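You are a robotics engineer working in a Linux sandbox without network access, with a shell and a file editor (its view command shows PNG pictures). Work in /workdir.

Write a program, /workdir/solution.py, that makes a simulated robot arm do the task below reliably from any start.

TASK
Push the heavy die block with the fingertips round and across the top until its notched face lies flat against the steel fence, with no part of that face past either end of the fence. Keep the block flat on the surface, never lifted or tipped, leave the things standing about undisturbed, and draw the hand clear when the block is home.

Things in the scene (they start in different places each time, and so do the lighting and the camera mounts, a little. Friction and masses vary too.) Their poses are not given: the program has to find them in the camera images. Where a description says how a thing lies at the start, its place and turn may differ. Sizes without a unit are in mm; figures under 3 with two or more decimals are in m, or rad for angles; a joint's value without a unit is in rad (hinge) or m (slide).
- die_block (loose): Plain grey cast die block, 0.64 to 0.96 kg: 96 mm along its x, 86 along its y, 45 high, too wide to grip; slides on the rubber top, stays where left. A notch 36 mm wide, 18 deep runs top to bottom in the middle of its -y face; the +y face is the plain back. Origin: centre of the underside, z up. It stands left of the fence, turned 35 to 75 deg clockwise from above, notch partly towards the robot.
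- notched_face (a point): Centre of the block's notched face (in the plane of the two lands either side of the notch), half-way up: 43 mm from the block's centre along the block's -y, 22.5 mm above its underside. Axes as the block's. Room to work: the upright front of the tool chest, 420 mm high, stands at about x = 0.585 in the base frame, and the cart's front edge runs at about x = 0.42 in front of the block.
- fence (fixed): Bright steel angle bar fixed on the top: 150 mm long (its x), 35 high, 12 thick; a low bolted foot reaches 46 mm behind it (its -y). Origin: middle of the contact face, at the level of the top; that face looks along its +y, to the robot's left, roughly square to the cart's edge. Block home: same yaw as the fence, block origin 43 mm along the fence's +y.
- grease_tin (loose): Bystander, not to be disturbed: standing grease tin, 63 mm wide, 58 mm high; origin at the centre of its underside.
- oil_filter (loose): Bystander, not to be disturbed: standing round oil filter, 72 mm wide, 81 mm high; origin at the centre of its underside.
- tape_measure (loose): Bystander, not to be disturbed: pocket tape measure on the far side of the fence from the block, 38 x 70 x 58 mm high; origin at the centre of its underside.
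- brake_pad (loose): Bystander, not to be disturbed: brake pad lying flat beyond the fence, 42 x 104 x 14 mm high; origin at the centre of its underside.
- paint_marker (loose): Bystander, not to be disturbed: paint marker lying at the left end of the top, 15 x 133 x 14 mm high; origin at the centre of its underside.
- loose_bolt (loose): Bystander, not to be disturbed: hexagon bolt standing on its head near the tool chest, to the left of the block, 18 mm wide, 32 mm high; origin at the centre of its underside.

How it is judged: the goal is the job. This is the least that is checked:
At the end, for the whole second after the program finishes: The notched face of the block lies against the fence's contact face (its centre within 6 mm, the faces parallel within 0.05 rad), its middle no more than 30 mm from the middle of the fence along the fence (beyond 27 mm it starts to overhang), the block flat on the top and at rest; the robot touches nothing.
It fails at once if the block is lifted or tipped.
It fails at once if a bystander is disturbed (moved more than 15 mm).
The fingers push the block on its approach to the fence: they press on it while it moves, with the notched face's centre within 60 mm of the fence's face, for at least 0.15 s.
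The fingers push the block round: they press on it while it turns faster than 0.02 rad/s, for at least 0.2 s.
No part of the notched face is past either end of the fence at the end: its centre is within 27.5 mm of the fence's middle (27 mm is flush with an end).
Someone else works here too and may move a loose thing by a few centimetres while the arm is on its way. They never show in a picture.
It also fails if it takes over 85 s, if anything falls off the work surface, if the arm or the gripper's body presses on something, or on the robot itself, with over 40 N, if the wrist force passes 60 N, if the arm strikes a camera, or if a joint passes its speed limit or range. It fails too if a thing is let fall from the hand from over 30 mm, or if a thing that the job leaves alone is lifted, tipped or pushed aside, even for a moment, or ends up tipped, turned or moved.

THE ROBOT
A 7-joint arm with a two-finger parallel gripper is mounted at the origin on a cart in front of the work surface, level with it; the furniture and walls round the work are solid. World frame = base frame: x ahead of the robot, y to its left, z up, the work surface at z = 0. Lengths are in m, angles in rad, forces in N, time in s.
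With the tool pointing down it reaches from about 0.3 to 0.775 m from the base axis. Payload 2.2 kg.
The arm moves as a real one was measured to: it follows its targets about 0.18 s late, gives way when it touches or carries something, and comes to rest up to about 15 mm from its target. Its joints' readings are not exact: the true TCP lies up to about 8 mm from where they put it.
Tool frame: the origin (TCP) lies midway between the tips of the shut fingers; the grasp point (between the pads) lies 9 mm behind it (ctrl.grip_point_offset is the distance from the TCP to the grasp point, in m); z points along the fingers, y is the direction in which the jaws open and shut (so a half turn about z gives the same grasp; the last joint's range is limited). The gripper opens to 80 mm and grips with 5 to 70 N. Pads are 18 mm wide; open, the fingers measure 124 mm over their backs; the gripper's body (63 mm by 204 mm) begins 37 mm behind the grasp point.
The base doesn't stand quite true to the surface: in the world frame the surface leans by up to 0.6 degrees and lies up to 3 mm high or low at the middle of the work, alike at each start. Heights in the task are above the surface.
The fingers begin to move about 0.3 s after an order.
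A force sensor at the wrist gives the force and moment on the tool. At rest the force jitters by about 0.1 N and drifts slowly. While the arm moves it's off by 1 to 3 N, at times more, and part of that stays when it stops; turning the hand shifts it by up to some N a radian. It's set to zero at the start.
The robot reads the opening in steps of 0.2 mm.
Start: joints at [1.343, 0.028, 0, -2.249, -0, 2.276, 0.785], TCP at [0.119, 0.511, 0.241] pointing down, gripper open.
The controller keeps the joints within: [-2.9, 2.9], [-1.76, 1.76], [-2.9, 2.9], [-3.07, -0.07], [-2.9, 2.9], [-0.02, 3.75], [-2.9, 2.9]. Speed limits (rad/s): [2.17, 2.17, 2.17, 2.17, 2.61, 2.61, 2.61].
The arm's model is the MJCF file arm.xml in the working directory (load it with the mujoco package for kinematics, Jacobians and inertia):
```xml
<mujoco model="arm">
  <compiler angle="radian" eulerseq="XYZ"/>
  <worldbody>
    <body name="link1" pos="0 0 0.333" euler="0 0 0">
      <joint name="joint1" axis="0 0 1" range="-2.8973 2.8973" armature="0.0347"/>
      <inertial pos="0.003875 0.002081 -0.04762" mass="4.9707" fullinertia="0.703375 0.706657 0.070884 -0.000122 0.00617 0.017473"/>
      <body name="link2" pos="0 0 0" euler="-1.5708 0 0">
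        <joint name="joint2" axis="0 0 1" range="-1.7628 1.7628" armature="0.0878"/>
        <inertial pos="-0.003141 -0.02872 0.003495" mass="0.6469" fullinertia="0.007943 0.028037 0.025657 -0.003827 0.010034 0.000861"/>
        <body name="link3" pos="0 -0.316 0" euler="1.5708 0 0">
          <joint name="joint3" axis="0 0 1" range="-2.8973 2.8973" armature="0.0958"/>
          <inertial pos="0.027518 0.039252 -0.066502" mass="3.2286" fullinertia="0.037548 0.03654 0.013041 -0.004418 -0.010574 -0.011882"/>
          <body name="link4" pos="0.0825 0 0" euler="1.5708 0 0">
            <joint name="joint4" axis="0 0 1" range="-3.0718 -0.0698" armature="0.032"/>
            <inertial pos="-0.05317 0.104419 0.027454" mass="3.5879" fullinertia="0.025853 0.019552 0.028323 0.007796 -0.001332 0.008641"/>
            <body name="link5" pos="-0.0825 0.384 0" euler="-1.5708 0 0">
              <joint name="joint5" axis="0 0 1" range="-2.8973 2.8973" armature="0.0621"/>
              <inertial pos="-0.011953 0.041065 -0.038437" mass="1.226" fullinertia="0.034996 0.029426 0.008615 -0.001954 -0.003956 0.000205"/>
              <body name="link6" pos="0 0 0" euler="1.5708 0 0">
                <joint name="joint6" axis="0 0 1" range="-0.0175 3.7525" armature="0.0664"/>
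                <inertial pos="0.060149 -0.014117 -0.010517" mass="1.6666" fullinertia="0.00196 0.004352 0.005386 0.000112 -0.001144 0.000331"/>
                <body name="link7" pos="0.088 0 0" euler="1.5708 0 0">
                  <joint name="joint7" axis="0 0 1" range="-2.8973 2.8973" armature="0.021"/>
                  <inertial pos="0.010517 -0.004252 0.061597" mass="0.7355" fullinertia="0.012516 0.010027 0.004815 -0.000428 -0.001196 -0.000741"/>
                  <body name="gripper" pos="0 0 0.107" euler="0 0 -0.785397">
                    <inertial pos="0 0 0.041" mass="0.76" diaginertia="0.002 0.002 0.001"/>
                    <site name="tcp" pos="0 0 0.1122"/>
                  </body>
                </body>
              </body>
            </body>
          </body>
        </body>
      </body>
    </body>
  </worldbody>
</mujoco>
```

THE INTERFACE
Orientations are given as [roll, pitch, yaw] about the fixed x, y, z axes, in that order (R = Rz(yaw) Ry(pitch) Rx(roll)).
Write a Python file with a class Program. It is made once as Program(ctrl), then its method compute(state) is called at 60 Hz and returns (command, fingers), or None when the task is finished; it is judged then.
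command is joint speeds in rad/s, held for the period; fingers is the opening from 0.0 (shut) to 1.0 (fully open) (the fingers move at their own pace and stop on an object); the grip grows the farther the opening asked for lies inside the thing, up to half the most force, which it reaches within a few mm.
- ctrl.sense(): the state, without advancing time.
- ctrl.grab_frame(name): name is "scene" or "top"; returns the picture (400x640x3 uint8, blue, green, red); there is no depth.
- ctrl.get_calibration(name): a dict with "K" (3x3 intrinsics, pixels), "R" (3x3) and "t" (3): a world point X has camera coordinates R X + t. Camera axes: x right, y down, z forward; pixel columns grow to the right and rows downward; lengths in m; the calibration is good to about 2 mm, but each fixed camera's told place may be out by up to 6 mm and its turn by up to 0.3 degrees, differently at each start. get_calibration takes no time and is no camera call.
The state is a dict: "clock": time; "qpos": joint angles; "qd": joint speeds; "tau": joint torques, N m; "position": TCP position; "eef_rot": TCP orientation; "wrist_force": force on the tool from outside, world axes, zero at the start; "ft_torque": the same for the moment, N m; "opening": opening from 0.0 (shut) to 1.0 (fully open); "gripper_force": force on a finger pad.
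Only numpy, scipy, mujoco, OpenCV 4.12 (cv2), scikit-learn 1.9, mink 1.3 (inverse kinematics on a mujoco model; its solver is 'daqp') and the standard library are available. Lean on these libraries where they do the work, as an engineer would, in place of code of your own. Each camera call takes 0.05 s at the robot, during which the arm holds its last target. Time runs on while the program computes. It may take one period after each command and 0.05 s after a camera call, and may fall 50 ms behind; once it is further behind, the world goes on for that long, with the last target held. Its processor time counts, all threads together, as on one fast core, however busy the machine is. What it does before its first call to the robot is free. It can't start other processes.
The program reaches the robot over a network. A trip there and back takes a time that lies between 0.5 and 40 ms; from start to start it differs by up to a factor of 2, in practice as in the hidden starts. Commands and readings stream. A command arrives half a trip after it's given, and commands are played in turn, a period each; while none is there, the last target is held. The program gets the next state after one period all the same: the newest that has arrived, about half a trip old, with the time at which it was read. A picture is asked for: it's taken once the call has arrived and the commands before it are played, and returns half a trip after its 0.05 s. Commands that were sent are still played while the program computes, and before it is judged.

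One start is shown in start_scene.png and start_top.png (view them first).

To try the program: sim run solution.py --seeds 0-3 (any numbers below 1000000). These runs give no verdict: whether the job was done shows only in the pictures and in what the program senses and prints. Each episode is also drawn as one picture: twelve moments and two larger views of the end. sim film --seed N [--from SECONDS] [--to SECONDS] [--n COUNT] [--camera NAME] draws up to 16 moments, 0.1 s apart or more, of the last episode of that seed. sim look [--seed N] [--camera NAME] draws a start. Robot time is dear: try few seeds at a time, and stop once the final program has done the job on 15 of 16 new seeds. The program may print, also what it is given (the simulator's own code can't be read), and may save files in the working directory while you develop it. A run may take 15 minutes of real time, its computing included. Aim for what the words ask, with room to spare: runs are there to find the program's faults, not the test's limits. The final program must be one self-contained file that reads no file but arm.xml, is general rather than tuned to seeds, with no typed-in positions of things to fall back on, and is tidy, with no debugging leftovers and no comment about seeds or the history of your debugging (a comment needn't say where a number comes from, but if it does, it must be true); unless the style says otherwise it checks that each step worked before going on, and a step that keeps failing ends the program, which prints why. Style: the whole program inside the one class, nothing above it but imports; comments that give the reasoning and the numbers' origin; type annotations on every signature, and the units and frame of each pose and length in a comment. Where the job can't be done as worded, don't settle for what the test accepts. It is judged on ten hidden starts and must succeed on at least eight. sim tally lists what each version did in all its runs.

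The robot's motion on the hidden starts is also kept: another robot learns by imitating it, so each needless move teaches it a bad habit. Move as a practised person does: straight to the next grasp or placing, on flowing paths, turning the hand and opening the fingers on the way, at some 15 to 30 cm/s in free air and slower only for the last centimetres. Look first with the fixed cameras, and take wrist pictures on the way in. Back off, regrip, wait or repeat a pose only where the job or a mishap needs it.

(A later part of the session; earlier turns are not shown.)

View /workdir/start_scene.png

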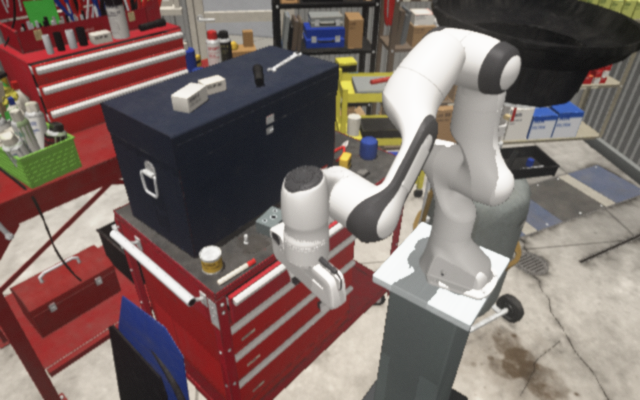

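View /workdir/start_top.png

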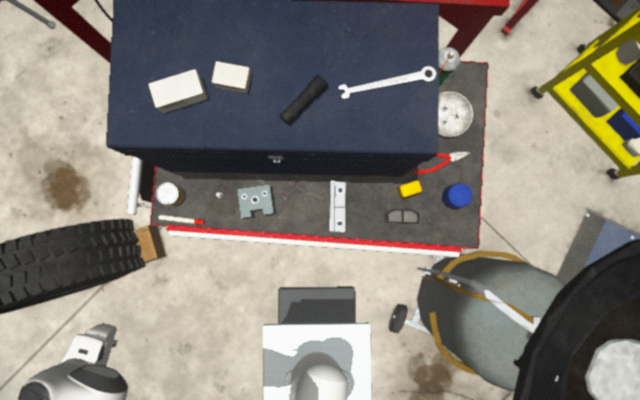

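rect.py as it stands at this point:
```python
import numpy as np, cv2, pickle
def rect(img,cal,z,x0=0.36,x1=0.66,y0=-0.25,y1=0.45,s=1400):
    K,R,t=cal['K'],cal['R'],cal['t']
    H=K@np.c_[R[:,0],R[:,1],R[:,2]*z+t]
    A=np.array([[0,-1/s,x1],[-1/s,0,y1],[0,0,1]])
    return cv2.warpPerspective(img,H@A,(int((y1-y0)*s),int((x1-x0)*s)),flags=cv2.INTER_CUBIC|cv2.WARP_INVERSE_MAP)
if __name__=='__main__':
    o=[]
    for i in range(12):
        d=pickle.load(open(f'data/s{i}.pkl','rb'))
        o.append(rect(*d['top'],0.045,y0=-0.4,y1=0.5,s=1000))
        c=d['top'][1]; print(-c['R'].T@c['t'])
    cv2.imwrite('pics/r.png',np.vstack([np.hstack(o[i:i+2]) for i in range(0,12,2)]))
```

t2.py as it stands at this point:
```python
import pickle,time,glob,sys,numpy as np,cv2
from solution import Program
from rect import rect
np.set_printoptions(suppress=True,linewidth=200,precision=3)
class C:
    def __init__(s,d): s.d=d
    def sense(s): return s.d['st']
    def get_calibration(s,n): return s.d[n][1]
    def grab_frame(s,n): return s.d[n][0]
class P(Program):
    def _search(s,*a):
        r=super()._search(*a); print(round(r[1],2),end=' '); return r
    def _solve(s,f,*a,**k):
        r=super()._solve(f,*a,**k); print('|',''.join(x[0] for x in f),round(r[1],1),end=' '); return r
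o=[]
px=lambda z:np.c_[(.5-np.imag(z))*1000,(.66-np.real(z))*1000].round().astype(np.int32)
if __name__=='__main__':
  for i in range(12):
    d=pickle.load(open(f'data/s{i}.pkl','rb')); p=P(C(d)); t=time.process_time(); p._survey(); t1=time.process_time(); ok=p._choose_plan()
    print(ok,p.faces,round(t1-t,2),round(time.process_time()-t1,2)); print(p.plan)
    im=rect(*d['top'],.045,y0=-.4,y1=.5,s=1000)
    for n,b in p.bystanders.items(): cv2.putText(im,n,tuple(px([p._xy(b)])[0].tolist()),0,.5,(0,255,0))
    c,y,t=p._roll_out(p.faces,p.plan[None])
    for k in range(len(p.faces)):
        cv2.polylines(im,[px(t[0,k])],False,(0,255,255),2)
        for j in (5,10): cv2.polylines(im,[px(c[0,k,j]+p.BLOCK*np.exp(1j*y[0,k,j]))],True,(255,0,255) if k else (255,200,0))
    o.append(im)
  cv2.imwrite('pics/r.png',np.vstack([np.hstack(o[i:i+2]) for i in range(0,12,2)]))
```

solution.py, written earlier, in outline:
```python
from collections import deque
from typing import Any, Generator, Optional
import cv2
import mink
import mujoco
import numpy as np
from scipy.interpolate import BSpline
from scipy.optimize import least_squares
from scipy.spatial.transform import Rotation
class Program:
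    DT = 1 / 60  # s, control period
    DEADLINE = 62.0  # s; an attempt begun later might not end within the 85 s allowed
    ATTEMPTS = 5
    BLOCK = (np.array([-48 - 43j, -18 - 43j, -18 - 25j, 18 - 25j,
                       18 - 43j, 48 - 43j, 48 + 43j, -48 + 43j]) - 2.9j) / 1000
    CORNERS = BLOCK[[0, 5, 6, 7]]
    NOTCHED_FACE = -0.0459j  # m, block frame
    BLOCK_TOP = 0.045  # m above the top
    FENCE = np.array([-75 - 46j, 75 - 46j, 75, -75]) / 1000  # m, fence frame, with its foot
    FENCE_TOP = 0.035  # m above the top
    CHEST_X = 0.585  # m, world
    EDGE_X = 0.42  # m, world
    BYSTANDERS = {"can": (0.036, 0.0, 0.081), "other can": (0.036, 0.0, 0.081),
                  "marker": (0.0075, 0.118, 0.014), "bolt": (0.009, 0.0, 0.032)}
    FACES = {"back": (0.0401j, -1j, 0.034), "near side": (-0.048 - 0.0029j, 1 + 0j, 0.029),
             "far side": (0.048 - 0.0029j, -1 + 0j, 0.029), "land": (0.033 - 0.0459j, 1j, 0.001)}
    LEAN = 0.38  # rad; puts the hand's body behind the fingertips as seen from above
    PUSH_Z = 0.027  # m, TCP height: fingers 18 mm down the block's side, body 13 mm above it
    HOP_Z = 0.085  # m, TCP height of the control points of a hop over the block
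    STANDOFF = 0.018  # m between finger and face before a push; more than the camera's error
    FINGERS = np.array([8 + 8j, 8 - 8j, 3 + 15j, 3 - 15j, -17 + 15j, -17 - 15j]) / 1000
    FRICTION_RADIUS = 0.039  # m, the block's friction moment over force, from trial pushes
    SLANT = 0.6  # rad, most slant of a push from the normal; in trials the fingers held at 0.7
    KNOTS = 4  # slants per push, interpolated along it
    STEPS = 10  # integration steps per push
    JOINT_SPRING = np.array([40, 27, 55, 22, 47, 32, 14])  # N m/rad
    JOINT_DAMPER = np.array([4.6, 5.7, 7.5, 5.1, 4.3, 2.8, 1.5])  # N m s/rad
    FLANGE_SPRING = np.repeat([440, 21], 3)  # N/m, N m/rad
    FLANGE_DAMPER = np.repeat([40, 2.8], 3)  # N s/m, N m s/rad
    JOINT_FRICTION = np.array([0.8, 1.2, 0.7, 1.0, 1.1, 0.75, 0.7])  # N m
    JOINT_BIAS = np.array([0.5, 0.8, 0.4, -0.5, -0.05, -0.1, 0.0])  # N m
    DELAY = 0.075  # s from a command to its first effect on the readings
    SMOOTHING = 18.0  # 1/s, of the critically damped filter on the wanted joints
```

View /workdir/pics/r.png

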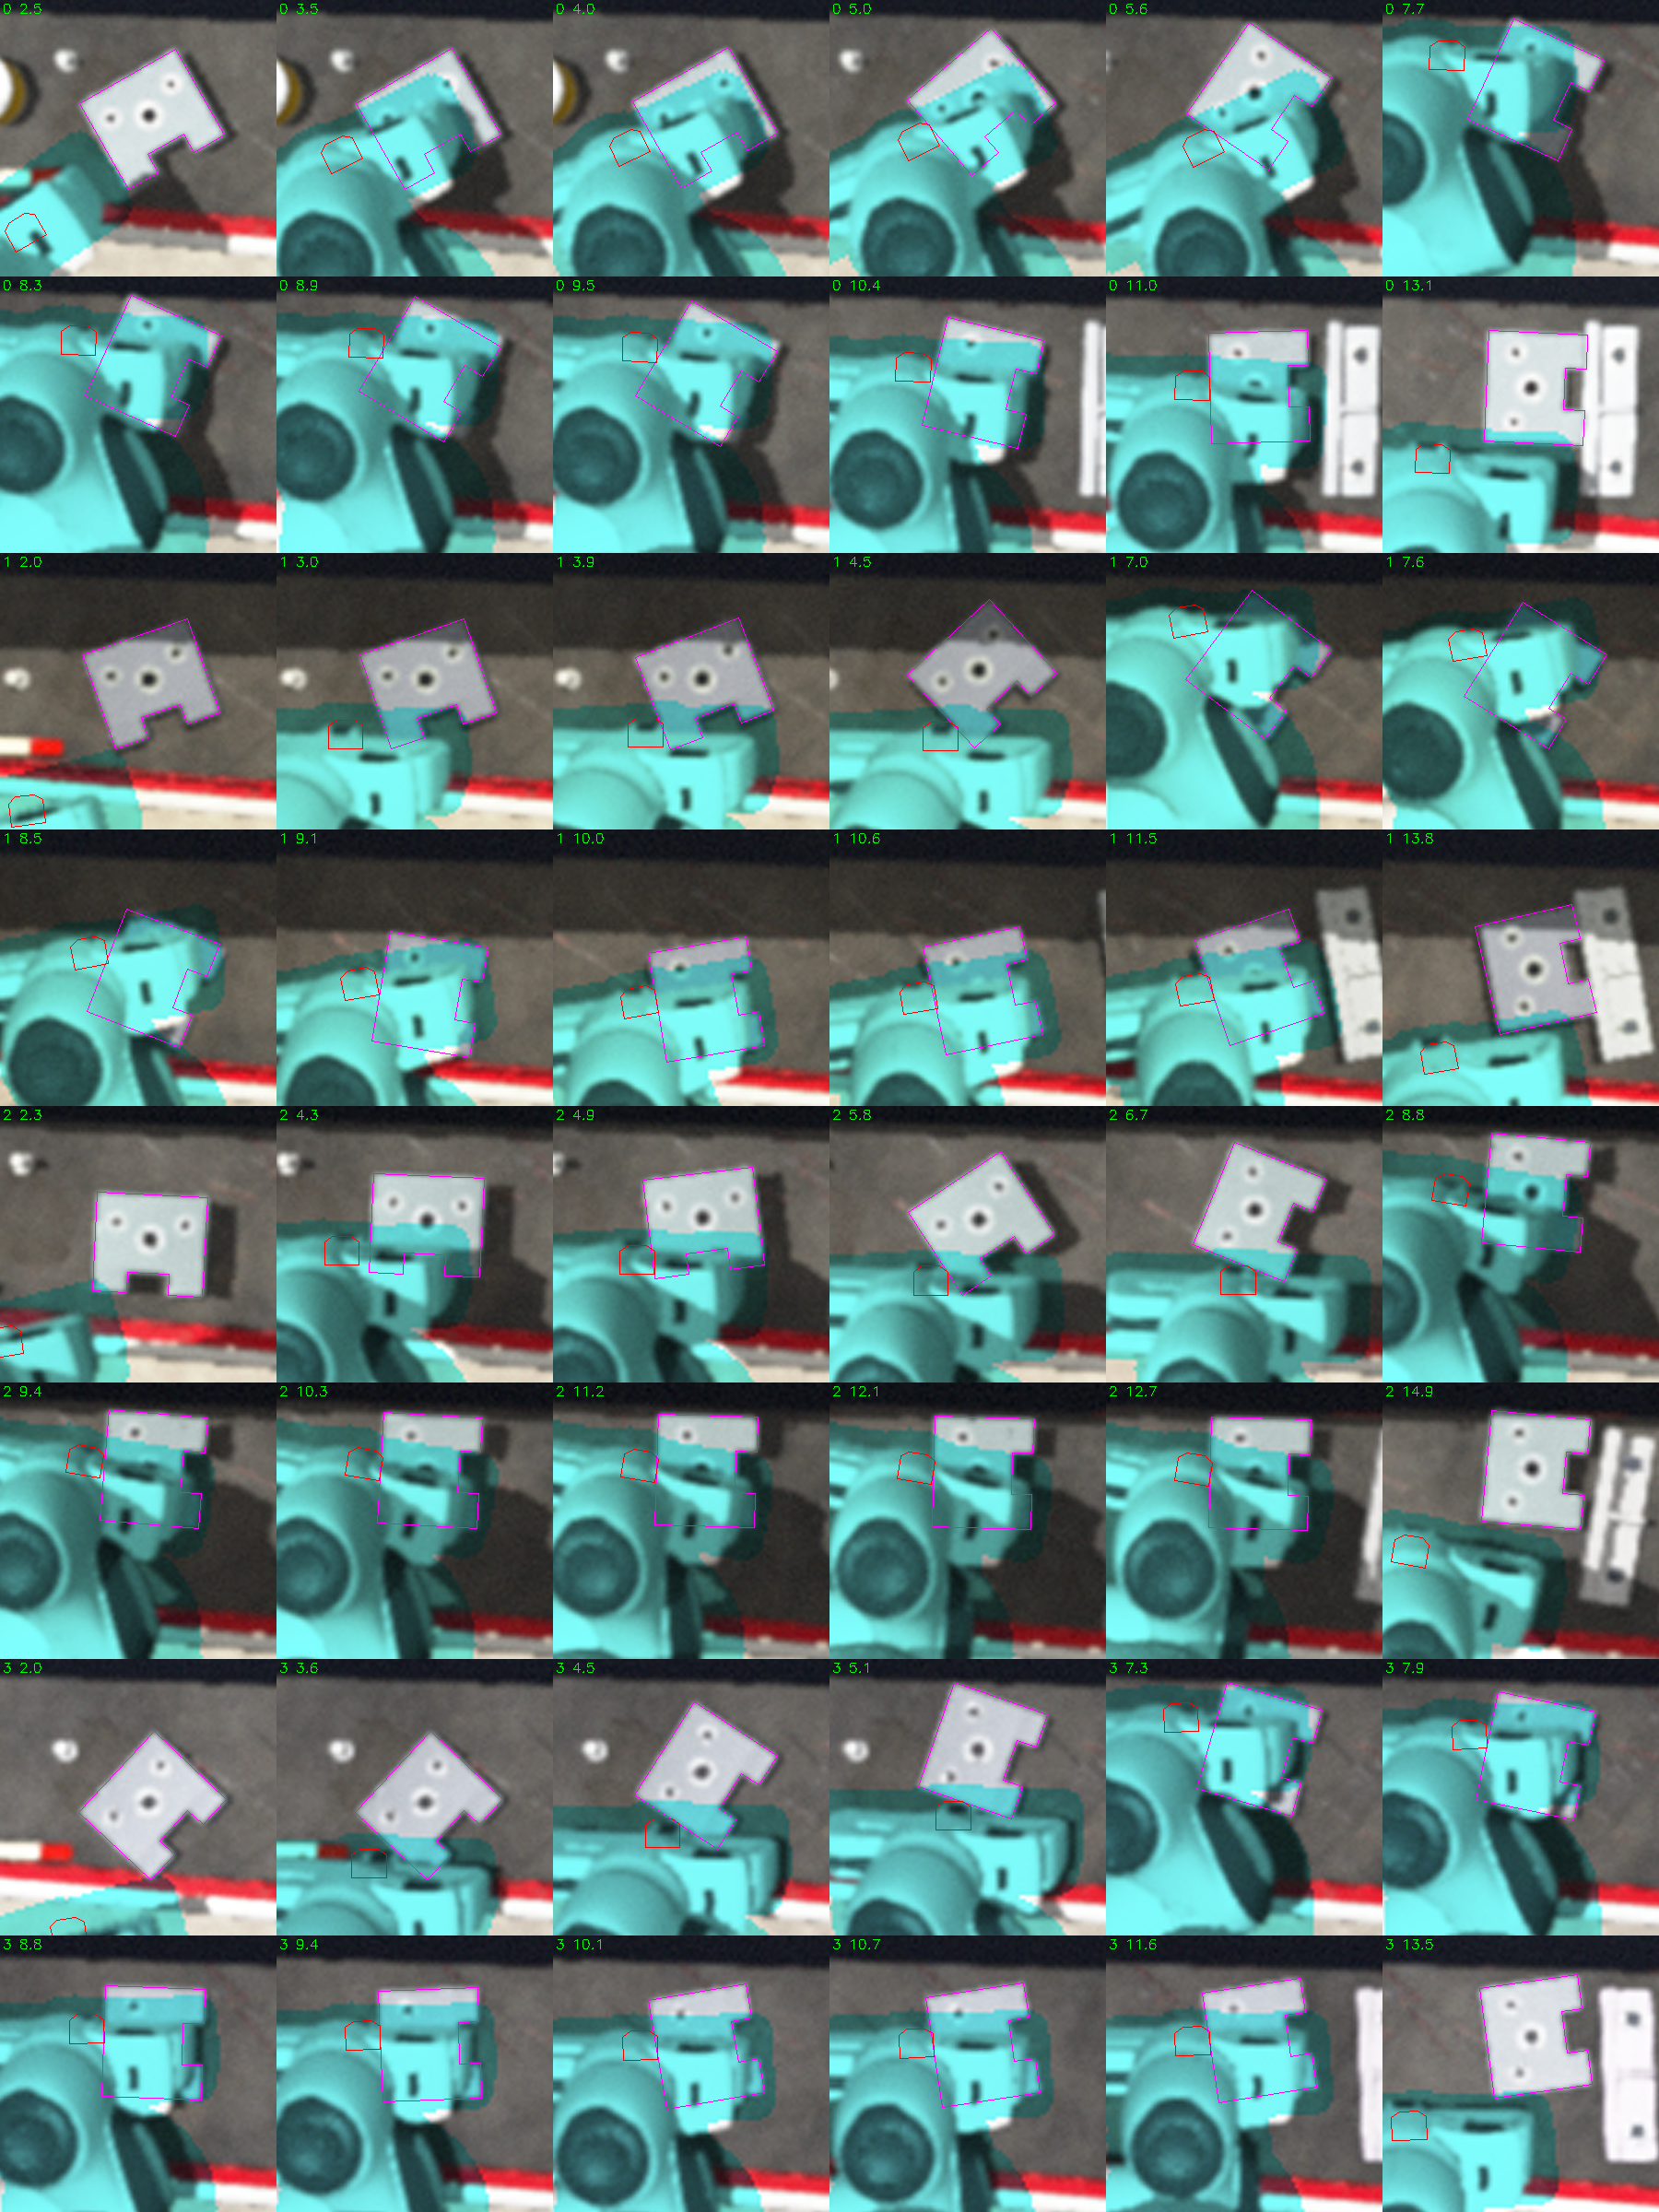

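```bash
cd /workdir; for i in 0 1 2 3; do cp data/run$i.pkl data/fit$i.pkl; done; cat > fp2.py <<'E'
import pickle,glob,numpy as np,cv2
from solution import Program as P
from scipy.optimize import least_squares
from rect import rect
np.set_printoptions(precision=1,suppress=True,linewidth=200)
R=[];fs=sorted(glob.glob('data/fit*.pkl'))
for e,fn in enumerate(fs):
    F=[f for f in pickle.load(open(fn,'rb'))['F'] if 'block' in f]
    for a,b in zip(F,F[1:]):
        if a['ph']!='_push' or b['ph']=='_seat' or min(a['tr'][-1][2],b['tr'][-1][2])<20 or len(a['tr'])+len(b['tr'])>2: continue
        m=(a['block']+b['block'])/2; D=b['block']-a['block']; v=complex(*D[:2])
        if abs(v)<.006: continue
        mid,n,_=P.FACES[a['faces'][0]]; T=np.exp(1j*m[2]); pa,pb=a['st']['position'],b['st']['position']
        R.append((e,n*T,mid*T*1e3,v*1e3,D[2],complex(*((pa+pb)/2)[:2]-m[:2])*1e3,np.exp(1j*a['st']['eef_rot'][2]),complex(*(pb-pa)[:2])*1e3))
e,n,mid,v,w,tc,h,vf=map(np.array,zip(*R))
def res(x):
    cx,ax,ay,rad,temp,c=x[:6]; sk=x[6:].reshape(-1,3)[e]
    C=cx+np.array([1,1,-1,-1])*ax+1j*np.array([1,-1,1,-1])*ay; W=np.exp((C*np.conj(n/h)[:,None]).real/temp)
    r=tc+sk[:,0]+1j*sk[:,1]+(W@C/W.sum(1))*h+(rad+sk[:,2])*n
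    return np.r_[((r-mid)/n).real,((np.conj(r)*v).imag-c*c*w)/abs(v)/2,x[8::3]/1.5,x[6::3]/5,x[7::3]/5]
f=least_squares(res,np.r_[-5,6,10,4,2,39,np.zeros(3*len(fs))],loss='soft_l1'); print(f.x[:6],f.x[6:].reshape(-1,3)); N=len(e); print(f.fun[:N].std(),f.fun[N:2*N].std()*2)
a=np.angle(n/h,1)
for lo in range(-140,10,10):
    k=(a>=lo)&(a<lo+10)
    if k.any(): print(lo,k.sum(),f.fun[:N][k].mean().round(1),(2*f.fun[N:2*N][k]).mean().round(1),(2*f.fun[N:2*N][k]).std().round(1))
from t2 import C
A=[]
for i in range(12):
    p=P(C(pickle.load(open(f'data/s{i}.pkl','rb')))); p._survey(); g=np.arange(-55,55.1,.5)/1e3
    im=cv2.remap(p.picture,p._pixels(p._place(g[:,None]+1j*g,p.block),.045),None,cv2.INTER_CUBIC); A.append(im/np.median(im))
A=np.mean(A,0); k,l,s,c=cv2.connectedComponentsWithStats((A<.85).astype(np.uint8)); print(c[:,::-1]/2-55,np.sqrt(s[:,4]/np.pi)/2)
E
python fp2.py
```

```text
[-18.2  71.2  59.4 -24.   95.1  40.3] [[ 13.7  -7.4  -0.9]
 [ -0.3  -3.8   0.5]
 [  7.2 -10.   -0.6]
 [  0.2 -14.6   1.1]]
1.663657992409349 4.356708185272346
-130 2 4.2 1.3 0.8
-120 1 1.3 18.7 0.0
-110 3 -1.7 0.8 4.5
-100 7 -2.2 -2.1 4.2
-90 28 0.4 -1.2 3.5
-80 3 -0.4 4.7 1.1
-70 3 -0.2 3.8 1.7
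-60 3 0.4 1.6 1.1
-50 2 -0.6 2.1 1.8
-40 3 -0.2 -0.2 0.4
-30 2 0.0 -2.3 0.4
-20 1 1.0 -3.3 0.0
-10 1 -0.9 -1.2 0.0
[[ -0.488  -0.308]
 [  0.679   0.248]
 [-29.979  15.427]
 [ -0.052   1.37 ]
 [ 29.785  15.285]] [47.576 39.615  2.764  6.09   3.012]
```

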